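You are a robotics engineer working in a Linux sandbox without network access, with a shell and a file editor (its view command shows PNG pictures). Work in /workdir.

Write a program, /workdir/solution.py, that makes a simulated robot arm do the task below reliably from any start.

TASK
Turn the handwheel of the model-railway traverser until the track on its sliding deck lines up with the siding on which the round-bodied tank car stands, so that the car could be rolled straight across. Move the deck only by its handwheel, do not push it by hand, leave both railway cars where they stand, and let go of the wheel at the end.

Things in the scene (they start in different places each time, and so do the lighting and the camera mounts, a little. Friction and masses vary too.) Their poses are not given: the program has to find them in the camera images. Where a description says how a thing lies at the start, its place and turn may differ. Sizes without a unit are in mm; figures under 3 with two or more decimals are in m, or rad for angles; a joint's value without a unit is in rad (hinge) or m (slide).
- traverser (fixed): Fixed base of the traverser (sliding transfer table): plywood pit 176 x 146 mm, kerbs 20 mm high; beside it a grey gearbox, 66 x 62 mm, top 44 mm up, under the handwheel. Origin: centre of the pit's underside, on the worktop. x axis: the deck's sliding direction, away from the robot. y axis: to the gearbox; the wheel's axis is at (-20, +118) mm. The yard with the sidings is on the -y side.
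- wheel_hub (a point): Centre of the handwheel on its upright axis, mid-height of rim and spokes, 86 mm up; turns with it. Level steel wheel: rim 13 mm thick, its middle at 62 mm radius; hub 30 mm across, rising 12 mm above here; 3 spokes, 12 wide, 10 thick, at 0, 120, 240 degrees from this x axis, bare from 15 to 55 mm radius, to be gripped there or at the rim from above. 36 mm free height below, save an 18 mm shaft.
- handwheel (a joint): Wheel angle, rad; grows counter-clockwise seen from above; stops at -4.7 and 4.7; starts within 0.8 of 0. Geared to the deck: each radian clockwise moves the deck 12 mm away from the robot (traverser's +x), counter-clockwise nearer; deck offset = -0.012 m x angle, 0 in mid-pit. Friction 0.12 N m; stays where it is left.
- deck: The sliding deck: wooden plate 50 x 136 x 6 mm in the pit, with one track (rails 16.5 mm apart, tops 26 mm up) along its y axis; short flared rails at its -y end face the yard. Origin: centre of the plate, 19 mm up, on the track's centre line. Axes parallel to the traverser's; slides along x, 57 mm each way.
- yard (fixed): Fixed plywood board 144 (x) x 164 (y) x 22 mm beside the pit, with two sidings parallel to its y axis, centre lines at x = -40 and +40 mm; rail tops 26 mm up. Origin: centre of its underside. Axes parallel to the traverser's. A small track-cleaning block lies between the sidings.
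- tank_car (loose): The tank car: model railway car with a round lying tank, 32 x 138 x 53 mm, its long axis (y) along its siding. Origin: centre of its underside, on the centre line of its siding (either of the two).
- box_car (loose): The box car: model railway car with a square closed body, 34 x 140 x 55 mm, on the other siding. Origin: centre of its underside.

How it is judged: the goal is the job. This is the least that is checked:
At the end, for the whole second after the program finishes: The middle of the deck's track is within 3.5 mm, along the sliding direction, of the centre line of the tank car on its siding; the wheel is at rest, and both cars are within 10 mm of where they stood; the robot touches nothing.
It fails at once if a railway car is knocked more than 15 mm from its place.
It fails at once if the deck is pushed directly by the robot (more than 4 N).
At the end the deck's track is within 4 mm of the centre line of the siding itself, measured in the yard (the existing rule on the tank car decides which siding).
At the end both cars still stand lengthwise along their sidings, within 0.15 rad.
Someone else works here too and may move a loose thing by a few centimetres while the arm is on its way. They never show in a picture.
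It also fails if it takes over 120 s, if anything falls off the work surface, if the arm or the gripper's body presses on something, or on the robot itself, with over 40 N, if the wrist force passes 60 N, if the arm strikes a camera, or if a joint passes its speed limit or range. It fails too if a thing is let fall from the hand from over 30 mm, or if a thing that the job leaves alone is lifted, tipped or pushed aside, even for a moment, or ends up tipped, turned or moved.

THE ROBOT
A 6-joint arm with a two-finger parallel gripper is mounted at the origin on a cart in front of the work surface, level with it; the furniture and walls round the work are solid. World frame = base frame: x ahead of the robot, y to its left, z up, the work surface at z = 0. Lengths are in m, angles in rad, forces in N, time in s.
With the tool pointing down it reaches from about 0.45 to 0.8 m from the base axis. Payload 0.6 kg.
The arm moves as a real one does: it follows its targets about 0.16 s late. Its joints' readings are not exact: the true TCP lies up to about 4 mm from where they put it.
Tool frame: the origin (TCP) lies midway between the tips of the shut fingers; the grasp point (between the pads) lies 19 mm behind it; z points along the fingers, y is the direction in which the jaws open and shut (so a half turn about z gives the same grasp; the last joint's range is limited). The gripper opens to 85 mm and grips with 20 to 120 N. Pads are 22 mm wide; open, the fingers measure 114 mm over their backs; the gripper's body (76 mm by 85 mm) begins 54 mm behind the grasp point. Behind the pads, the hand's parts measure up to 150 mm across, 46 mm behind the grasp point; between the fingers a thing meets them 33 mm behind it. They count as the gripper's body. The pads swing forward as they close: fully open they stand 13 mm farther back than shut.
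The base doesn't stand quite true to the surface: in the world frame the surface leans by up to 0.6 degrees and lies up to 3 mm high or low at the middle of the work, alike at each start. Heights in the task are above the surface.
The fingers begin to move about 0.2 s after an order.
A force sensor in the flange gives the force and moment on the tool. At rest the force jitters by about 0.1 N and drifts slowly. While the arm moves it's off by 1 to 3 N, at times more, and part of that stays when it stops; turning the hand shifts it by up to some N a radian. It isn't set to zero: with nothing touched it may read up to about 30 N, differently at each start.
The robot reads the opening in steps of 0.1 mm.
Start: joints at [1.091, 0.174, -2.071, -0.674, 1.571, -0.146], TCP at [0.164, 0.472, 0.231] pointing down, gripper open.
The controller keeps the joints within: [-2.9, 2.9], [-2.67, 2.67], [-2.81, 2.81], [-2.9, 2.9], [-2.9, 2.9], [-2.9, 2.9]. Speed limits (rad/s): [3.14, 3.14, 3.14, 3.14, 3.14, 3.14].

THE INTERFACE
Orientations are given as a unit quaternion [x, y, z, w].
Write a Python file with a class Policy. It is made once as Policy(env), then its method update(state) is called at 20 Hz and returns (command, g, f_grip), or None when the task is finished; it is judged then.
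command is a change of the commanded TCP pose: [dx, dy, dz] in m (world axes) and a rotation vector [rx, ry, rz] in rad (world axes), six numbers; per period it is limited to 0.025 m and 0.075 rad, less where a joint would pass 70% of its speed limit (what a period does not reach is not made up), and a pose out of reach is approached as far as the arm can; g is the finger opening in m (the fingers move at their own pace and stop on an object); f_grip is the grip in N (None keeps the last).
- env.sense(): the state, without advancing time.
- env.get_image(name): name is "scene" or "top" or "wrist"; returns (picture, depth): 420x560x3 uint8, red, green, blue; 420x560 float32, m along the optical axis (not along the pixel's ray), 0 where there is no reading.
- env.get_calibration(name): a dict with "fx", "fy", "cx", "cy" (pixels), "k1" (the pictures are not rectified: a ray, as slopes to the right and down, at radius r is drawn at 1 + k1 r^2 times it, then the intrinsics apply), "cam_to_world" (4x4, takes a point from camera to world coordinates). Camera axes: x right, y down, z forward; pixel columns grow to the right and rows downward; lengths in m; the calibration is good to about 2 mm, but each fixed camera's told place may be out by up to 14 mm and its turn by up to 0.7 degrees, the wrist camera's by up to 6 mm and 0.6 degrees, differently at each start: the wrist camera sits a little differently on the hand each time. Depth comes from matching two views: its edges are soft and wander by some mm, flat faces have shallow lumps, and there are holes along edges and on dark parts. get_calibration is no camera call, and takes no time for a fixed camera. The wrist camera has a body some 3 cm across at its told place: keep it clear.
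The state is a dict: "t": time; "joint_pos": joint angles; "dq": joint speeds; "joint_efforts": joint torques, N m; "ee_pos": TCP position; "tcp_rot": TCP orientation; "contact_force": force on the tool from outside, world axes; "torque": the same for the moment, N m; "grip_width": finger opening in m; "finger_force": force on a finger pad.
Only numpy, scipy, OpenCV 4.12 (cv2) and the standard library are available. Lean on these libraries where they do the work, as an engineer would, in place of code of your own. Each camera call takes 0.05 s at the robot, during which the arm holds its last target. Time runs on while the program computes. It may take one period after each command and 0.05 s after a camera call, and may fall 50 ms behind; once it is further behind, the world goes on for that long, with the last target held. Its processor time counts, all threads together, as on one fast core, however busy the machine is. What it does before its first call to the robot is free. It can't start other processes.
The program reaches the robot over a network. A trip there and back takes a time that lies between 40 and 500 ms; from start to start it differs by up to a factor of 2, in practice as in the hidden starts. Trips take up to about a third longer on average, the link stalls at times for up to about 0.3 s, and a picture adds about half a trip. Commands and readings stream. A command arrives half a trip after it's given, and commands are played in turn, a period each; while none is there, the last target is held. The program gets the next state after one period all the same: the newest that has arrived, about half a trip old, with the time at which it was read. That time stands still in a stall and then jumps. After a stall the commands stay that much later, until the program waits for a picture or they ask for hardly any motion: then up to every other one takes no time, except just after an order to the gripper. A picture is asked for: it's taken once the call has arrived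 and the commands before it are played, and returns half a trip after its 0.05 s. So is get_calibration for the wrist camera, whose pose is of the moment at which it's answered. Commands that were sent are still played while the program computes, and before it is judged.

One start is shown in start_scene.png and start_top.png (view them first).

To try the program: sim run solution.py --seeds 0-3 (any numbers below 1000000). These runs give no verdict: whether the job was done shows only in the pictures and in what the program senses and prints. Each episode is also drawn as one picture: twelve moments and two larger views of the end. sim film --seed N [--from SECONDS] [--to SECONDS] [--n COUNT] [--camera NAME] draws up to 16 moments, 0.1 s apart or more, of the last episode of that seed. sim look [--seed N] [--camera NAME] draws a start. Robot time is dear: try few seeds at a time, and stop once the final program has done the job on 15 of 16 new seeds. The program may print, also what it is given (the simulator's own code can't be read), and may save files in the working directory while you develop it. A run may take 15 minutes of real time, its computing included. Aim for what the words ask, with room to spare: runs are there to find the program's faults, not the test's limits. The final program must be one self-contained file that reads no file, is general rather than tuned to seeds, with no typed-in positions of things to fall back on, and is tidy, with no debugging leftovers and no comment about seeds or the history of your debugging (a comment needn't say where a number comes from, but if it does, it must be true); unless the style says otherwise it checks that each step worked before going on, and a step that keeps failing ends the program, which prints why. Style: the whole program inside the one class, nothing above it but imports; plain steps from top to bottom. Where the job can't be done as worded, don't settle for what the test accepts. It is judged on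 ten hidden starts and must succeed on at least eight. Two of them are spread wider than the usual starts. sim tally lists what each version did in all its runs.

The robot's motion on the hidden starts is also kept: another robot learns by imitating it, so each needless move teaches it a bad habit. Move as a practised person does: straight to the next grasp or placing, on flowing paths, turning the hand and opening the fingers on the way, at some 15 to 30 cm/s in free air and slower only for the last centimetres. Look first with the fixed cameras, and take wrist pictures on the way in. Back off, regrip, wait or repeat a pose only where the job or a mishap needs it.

View /workdir/start_scene.png

View /workdir/start_top.png

```bash
cd /workdir; ls -la; sim --help; sim run --help; sim look --help; sim film --help; python3 -c "import matplotlib; print(matplotlib.__version__)"; nproc
```

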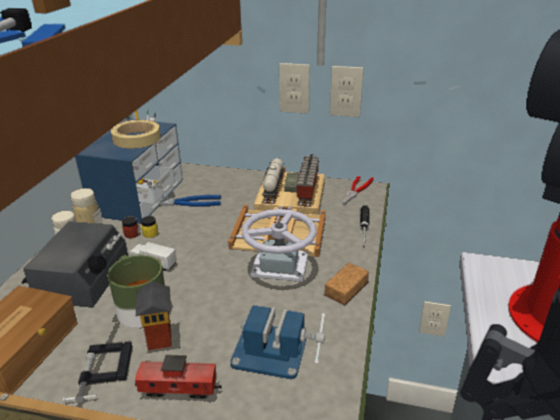

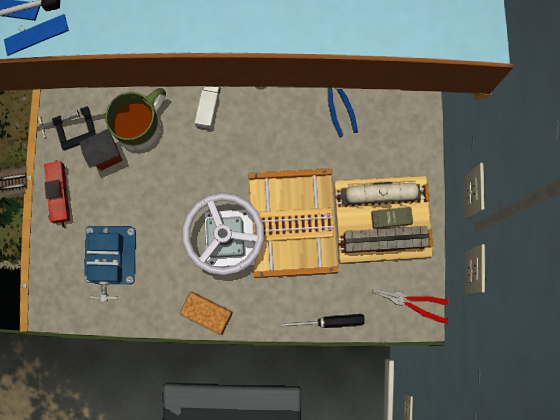

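```text
total 628
drwxr-xr-x  3 agent agent   4096 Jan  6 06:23 .
drwxr-xr-x 23 root  root    4096 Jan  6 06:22 ..
drwxr-xr-x  2 agent agent   4096 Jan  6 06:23 pics
-rw-r--r--  1 agent agent 324199 Jan  1  1970 start_scene.png
-rw-r--r--  1 agent agent 300523 Jan  1  1970 start_top.png
usage: sim [-h] {run,look,film,tally} ...

positional arguments:
  {run,look,film,tally}

options:
  -h, --help            show this help message and exit
usage: sim run [-h] [--seeds SEEDS] [--film] program

positional arguments:
  program

options:
  -h, --help     show this help message and exit
  --seeds SEEDS
  --film
usage: sim look [-h] [--seed SEED] [--camera CAMERA]

options:
  -h, --help       show this help message and exit
  --seed SEED
  --camera CAMERA
usage: sim film [-h] [--seed SEED] [--from START] [--to STOP] [--n N]
                [--camera CAMERA]

options:
  -h, --help       show this help message and exit
  --seed SEED
  --from START
  --to STOP
  --n N
  --camera CAMERA
4
Traceback (most recent call last):
  File "<string>", line 1, in <module>
    import matplotlib; print(matplotlib.__version__)
    ^^^^^^^^^^^^^^^^^
ModuleNotFoundError: No module named 'matplotlib'
```

```bash
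cd /workdir; mkdir -p data; cat > grab.py <<'E'
import numpy as np, pickle, time, os
class Policy:
    def __init__(s, env):
        s.env=env
        d={'state':env.sense()}
        for n in ('top','scene','wrist'):
            d[n]=env.get_image(n); d[n+'_cal']=env.get_calibration(n)
            print(n, env.sense()['t'])
        k=len(os.listdir('data'))
        pickle.dump(d,open('data/s%d.pkl'%k,'wb'))
        print(k,d['state'])
        for n in ('top','scene','wrist'): print(d[n+'_cal'])
    def update(s,st): return None
E
sim run grab.py --seeds 0-0; ls data pics; for s in 1 2 3; do sim look --seed $s --camera top; done; sim tally
```

```text
seed 0: ran (2.84 s)
  peaks (forces smoothed over 0.04 s; joint_speed as a share of its limit): {'wrist_N': 0.03, 'joint_speed': 0.0}
  printed:
    top 0.2667
    scene 0.7167
    wrist 1.4167
    0 {'t': 0.0, 'joint_pos': array([ 1.09076478,  0.17371111, -2.07085212, -0.66859047,  1.57083192,
           -0.14625929]), 'dq': array([ 1.88534944e-03, -1.11651902e-03, -2.32199281e-03, -3.22102071e-04,
           -1.67107889e-03, -7.28875295e-05]), 'joint_efforts': array([-1.64462071e-01, -2.40451256e+01,  1.75260316e+01, -4.63211844e+00,
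           -1.24327220e-02,  1.24873044e-02]), 'ee_pos': array([0.16369432, 0.47117485, 0.23020024]), 'tcp_rot': array([ 0.81500027,  0.5794548 , -0.00231249,  0.00116256]), 'contact_force': array([  6.50849559,  12.44245111, -20.83683876]), 'torque': array([ 0.31066852, -0.38709085, -0.13362076]), 'finger_force': 0.0, 'grip_width': 0.08535}
    {'fx': 810.3492161198062, 'fy': 810.3492161198062, 'cx': 284.2135661452039, 'cy': 206.87065504921623, 'k1': -0.4482267200862594, 'cam_to_world': array([[-0.00303187, -0.99256698,  0.12166182,  0.38403522],
           [-0.99999369,  0.00278397, -0.00220753, -0.10257843],
           [ 0.00185242, -0.12166775, -0.99256916,  1.38424856],
           [ 0.        ,  0.        ,  0.        ,  1.        ]])}
    {'fx': 519.8204695551368, 'fy': 519.8204695551368, 'cx': 277.0646133348597, 'cy': 209.57788738568874, 'k1': 0.06916870177065741, 'cam_to_world': array([[-0.97645003, -0.10238923,  0.18989938,  0.3123023 ],
           [-0.21553416,  0.50174237, -0.83773481,  0.70158745],
           [-0.00950554, -0.85893599, -0.51199474,  0.58616008],
           [ 0.        ,  0.        ,  0.        ,  1.        ]])}
    {'fx': 443.7965365121999, 'fy': 443.7965365121999, 'cx': 278.8850260075214, 'cy': 203.11181782141125, 'k1': -0.08413526368983905, 'cam_to_world': array([[ 9.44771605e-01, -3.10239826e-01, -1.05630794e-01,
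             2.09332762e-01],
           [-3.27729264e-01, -8.94725414e-01, -3.03413848e-01,
             5.40407582e-01],
           [-3.79496649e-04,  3.21275091e-01, -9.46985835e-01,
             3.72050846e-01],
           [ 0.00000000e+00,  0.00000000e+00,  0.00000000e+00,
             1.00000000e+00]])}
1 run
data:
s0.pkl

pics:
picture: /workdir/pics/look_1.png
picture: /workdir/pics/look_2.png
picture: /workdir/pics/look_3.png
version 1, grab.py: 1 runs, on seeds 0; peak wrist force 0 N, highest fall 0 mm, largest shift of a thing to be left alone 0 mm
The program as it stands hasn't run.
```

```bash
cd /workdir; for s in 4 5 6 7 8 9; do sim look --seed $s --camera top; done; python3 -c "
import cv2,numpy as np
ims=[cv2.imread('pics/look_%d.png'%i) for i in range(1,10)]
print(ims[0].shape)
ims=[cv2.resize(i,(560,420),interpolation=cv2.INTER_AREA) for i in ims]
cv2.imwrite('pics/m.png',np.vstack([np.hstack(ims[i:i+3]) for i in (0,3,6)]))
import pickle
d=pickle.load(open('data/s0.pkl','rb'))
o=[]
for n in ('top','scene','wrist'):
  im,z=d[n]; m=np.median(z[z>0]); 
  lo,hi={'top':(1.27,1.45),'scene':(.6,1.4),'wrist':(.3,1.2)}[n]
  c=cv2.applyColorMap(np.uint8(np.clip((z-lo)/(hi-lo),0,1)*255),cv2.COLORMAP_JET); c[z==0]=0
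  o.append(np.vstack([im[:,:,::-1],c]))
cv2.imwrite('pics/d.png',np.hstack(o))
"
```

View /workdir/pics/m.png

View /workdir/pics/d.png

```text
picture: /workdir/pics/look_4.png
picture: /workdir/pics/look_5.png
picture: /workdir/pics/look_6.png
picture: /workdir/pics/look_7.png
picture: /workdir/pics/look_8.png
picture: /workdir/pics/look_9.png
(420, 560, 3)
```

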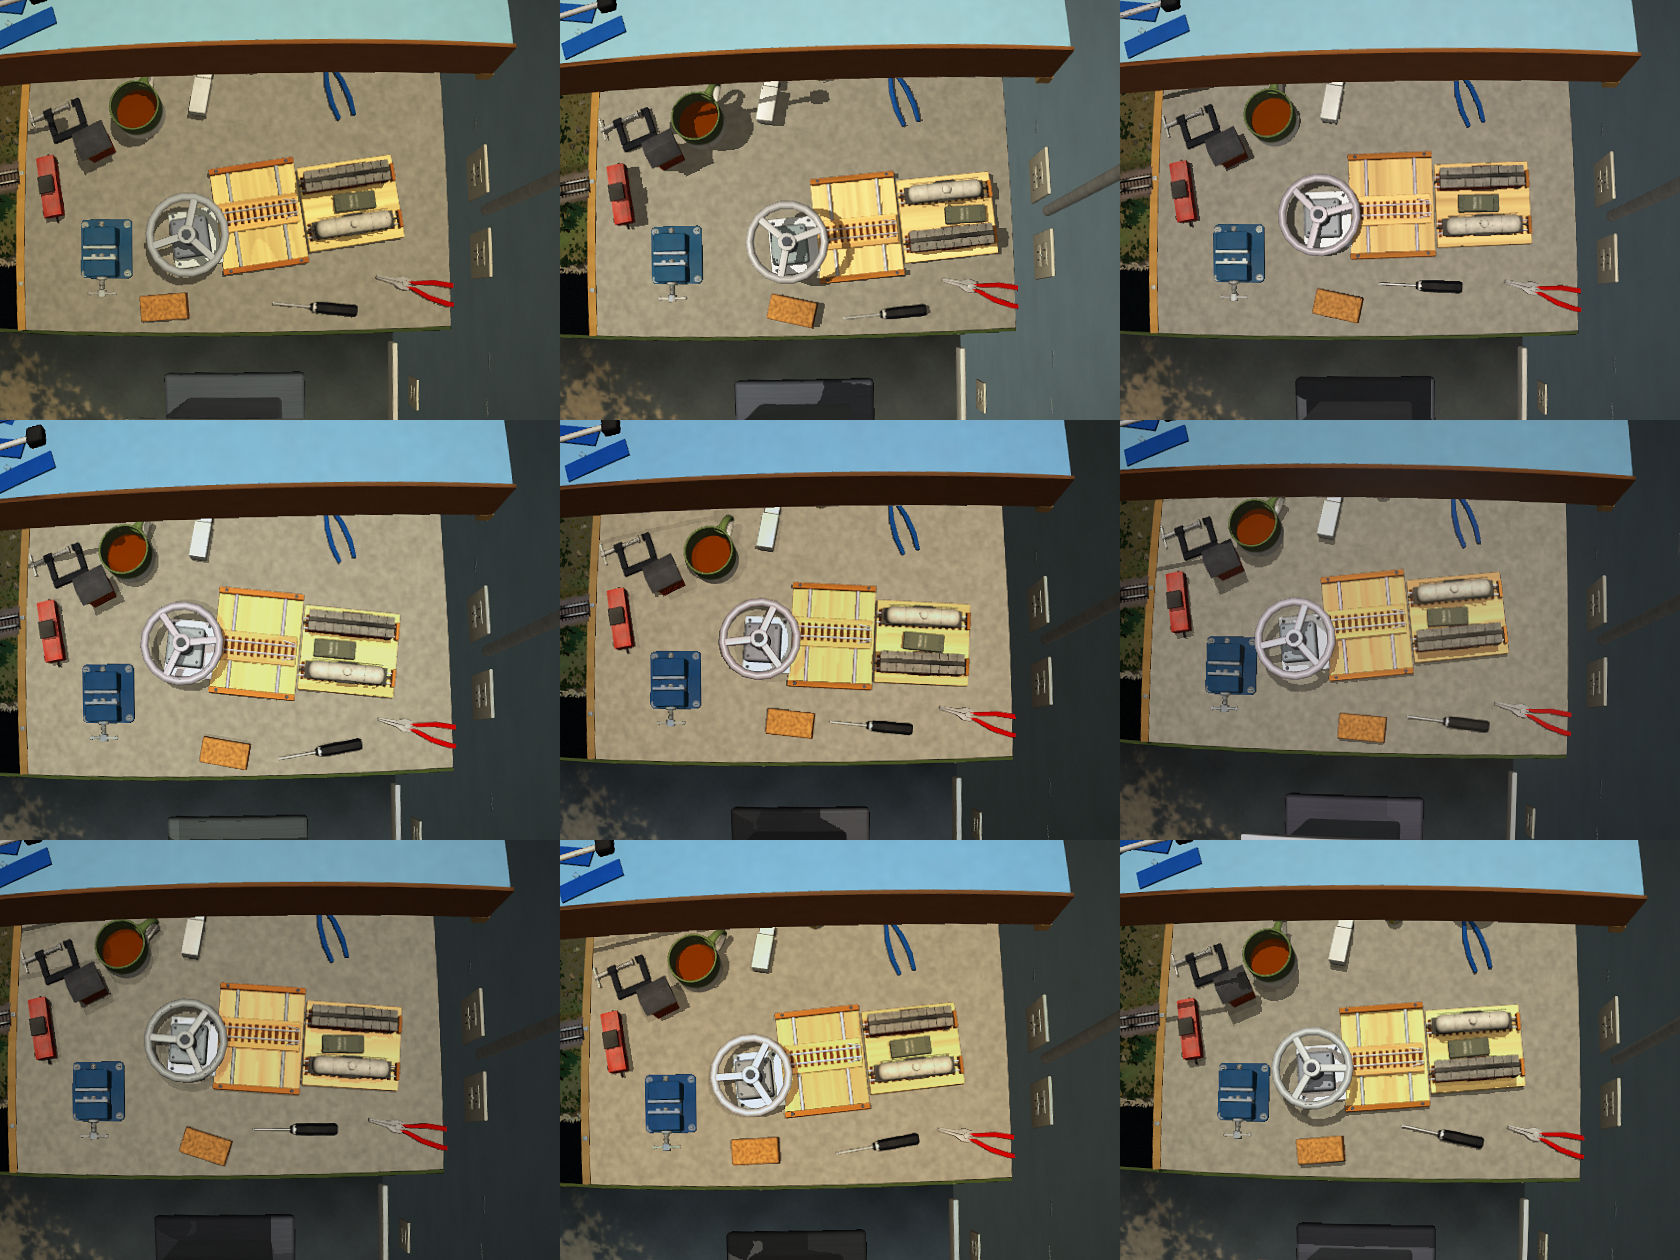

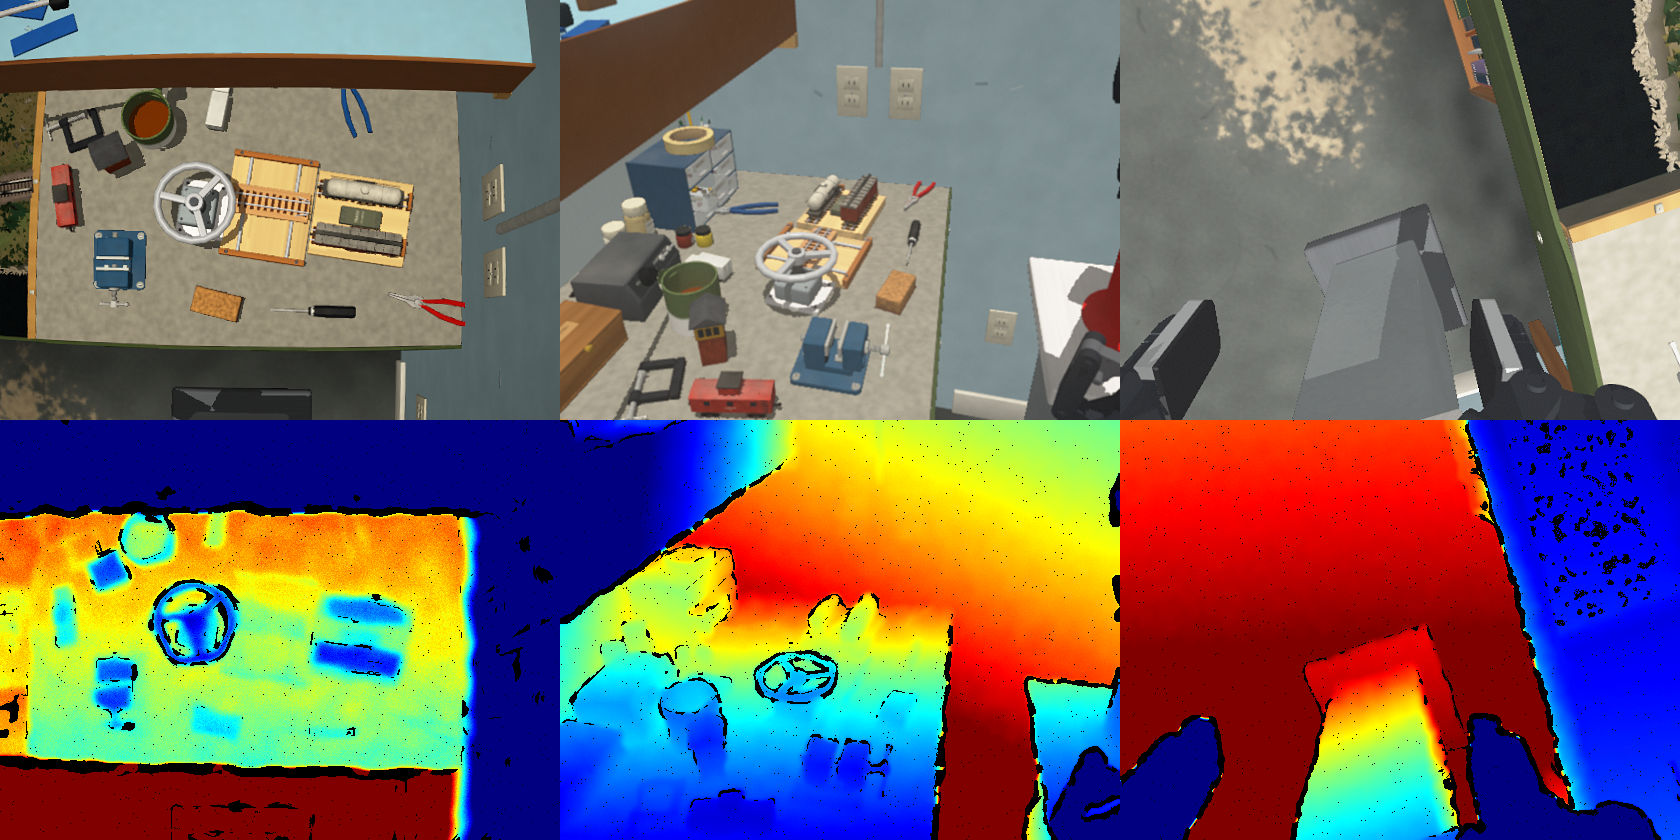

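```bash
cd /workdir; sim run grab.py --seeds 1-7 | grep -E "seed|top|scene|wrist" ; cat > util.py <<'E'
import numpy as np, cv2, pickle
from scipy.spatial.transform import Rotation as R
def K(c): return np.array([[c['fx'],0,c['cx']],[0,c['fy'],c['cy']],[0,0,1.]])
def rays(c,uv):
    d=(uv-[c['cx'],c['cy']])/[c['fx'],c['fy']]; r=d.copy()
    for _ in range(25): r=d/(1+c['k1']*(r**2).sum(-1,keepdims=True))
    return np.concatenate([r,np.ones(r.shape[:-1]+(1,))],-1)
def cloud(c,z):
    v,u=np.mgrid[:420,:560]; T=c['cam_to_world']
    return (rays(c,np.stack([u,v],-1).astype(float))*z[...,None])@T[:3,:3].T+T[:3,3]
def proj(c,P):
    T=c['cam_to_world']; p=(P-T[:3,3])@T[:3,:3]; r=p[...,:2]/p[...,2:]
    return r*(1+c['k1']*(r**2).sum(-1,keepdims=True))*[c['fx'],c['fy']]+[c['cx'],c['cy']]
def load(i): return pickle.load(open('data/s%d.pkl'%i,'rb'))
E
python3 -c "
from util import *
np.set_printoptions(precision=4,suppress=True)
for i in range(8):
  d=load(i); s=d['state']; T=np.eye(4); T[:3,:3]=R.from_quat(s['tcp_rot']).as_matrix(); T[:3,3]=s['ee_pos']
  M=np.linalg.inv(T)@d['wrist_cal']['cam_to_world']; c=d['wrist_cal']
  print(M[:3,3],R.from_matrix(M[:3,:3]).as_euler('xyz',degrees=True),c['fx'],c['cx'],c['cy'],c['k1'],s['grip_width'], d['top_cal']['k1'])
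d=load(0); o=[]
for n in ('top','scene'):
  P=cloud(d[n+'_cal'],d[n][1])[d[n][1]>0]
  H=np.full((500,600),-.05); i=((1.0-P[:,0])*500).astype(int); j=((0.7-P[:,1])*500).astype(int); m=(i>=0)&(i<500)&(j>=0)&(j<600)
  np.maximum.at(H,(i[m],j[m]),P[m,2]); o.append(cv2.applyColorMap(np.uint8(np.clip((H+.05)/.3,0,1)*255),cv2.COLORMAP_JET))
  m=(P[:,2]>.2)&(abs(P[:,1])<.3)&(P[:,0]>.4)&(P[:,0]<.8); print(n,np.percentile(P[m],[1,5,50,95,99],axis=0))
cv2.imwrite('pics/d.png',np.hstack(o))
ims=[load(i)['wrist'][0][250:,:,::-1] for i in range(8)]
cv2.imwrite('pics/w.png',cv2.resize(np.vstack([np.hstack(ims[i:i+2]) for i in range(0,8,2)]),None,fx=1.6,fy=1.6))
"
```

View /workdir/pics/d.png

View /workdir/pics/w.png

```text
seed 1: ran (2.88 s)
  peaks (forces smoothed over 0.04 s; joint_speed as a share of its limit): {'wrist_N': 0.03, 'joint_speed': 0.0}
    top 0.2917
    scene 0.7333
    wrist 1.4667
seed 2: ran (2.77 s)
  peaks (forces smoothed over 0.04 s; joint_speed as a share of its limit): {'wrist_N': 0.03, 'joint_speed': 0.0}
    top 0.3083
    scene 0.7
    wrist 1.35
seed 3: ran (3.87 s)
  peaks (forces smoothed over 0.04 s; joint_speed as a share of its limit): {'wrist_N': 0.03, 'joint_speed': 0.0}
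    top 0.4833
    scene 1.2667
    wrist 2.3583
seed 4: ran (3.51 s)
  peaks (forces smoothed over 0.04 s; joint_speed as a share of its limit): {'wrist_N': 0.03, 'joint_speed': 0.0}
    top 0.45
    scene 1.05
    wrist 2.0417
seed 5: ran (3.83 s)
  peaks (forces smoothed over 0.04 s; joint_speed as a share of its limit): {'wrist_N': 0.03, 'joint_speed': 0.0}
    top 0.5333
    scene 1.225
    wrist 2.3
seed 6: ran (3.35 s)
  peaks (forces smoothed over 0.04 s; joint_speed as a share of its limit): {'wrist_N': 0.03, 'joint_speed': 0.0}
    top 0.3917
    scene 0.95
    wrist 1.875
seed 7: ran (2.98 s)
  peaks (forces smoothed over 0.04 s; joint_speed as a share of its limit): {'wrist_N': 0.03, 'joint_speed': 0.0}
    top 0.3333
    scene 0.8167
    wrist 1.55
[ 0.0797  0.0203 -0.1423] [-18.4469   0.0235  89.9557] 443.7965365121999 278.8850260075214 203.11181782141125 -0.08413526368983905 0.08535 -0.4482267200862594
[ 0.0797  0.0203 -0.1423] [-18.4442   0.0226  89.9539] 443.7965365121999 278.8850260075214 203.11181782141125 -0.08413526368983905 0.08535 -0.4482267200862594
[ 0.0797  0.0203 -0.1423] [-18.4449   0.0242  89.9531] 443.7965365121999 278.8850260075214 203.11181782141125 -0.08413526368983905 0.08535 -0.4482267200862594
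[ 0.0797  0.0203 -0.1423] [-18.4437   0.0265  89.9545] 443.7965365121999 278.8850260075214 203.11181782141125 -0.08413526368983905 0.08535 -0.4482267200862594
[ 0.0797  0.0203 -0.1423] [-18.443    0.0248  89.9544] 443.7965365121999 278.8850260075214 203.11181782141125 -0.08413526368983905 0.08535 -0.4482267200862594
[ 0.0797  0.0202 -0.1423] [-18.446    0.0218  89.9504] 443.7965365121999 278.8850260075214 203.11181782141125 -0.08413526368983905 0.08535 -0.4482267200862594
[ 0.0797  0.0203 -0.1423] [-18.4479   0.0244  89.9567] 443.7965365121999 278.8850260075214 203.11181782141125 -0.08413526368983905 0.08535 -0.4482267200862594
[ 0.0797  0.0202 -0.1423] [-18.4464   0.0244  89.9544] 443.7965365121999 278.8850260075214 203.11181782141125 -0.08413526368983905 0.08535 -0.4482267200862594
top [[ 0.6665 -0.2943  0.332 ]
 [ 0.6689 -0.2723  0.382 ]
 [ 0.6956 -0.0283  0.4714]
 [ 0.747   0.2316  0.4778]
 [ 0.7552  0.257   0.4814]]
scene [[ 0.6524 -0.2718  0.3409]
 [ 0.655  -0.181   0.3519]
 [ 0.659   0.1486  0.4153]
 [ 0.7336  0.2847  0.4671]
 [ 0.7725  0.2965  0.4718]]
```

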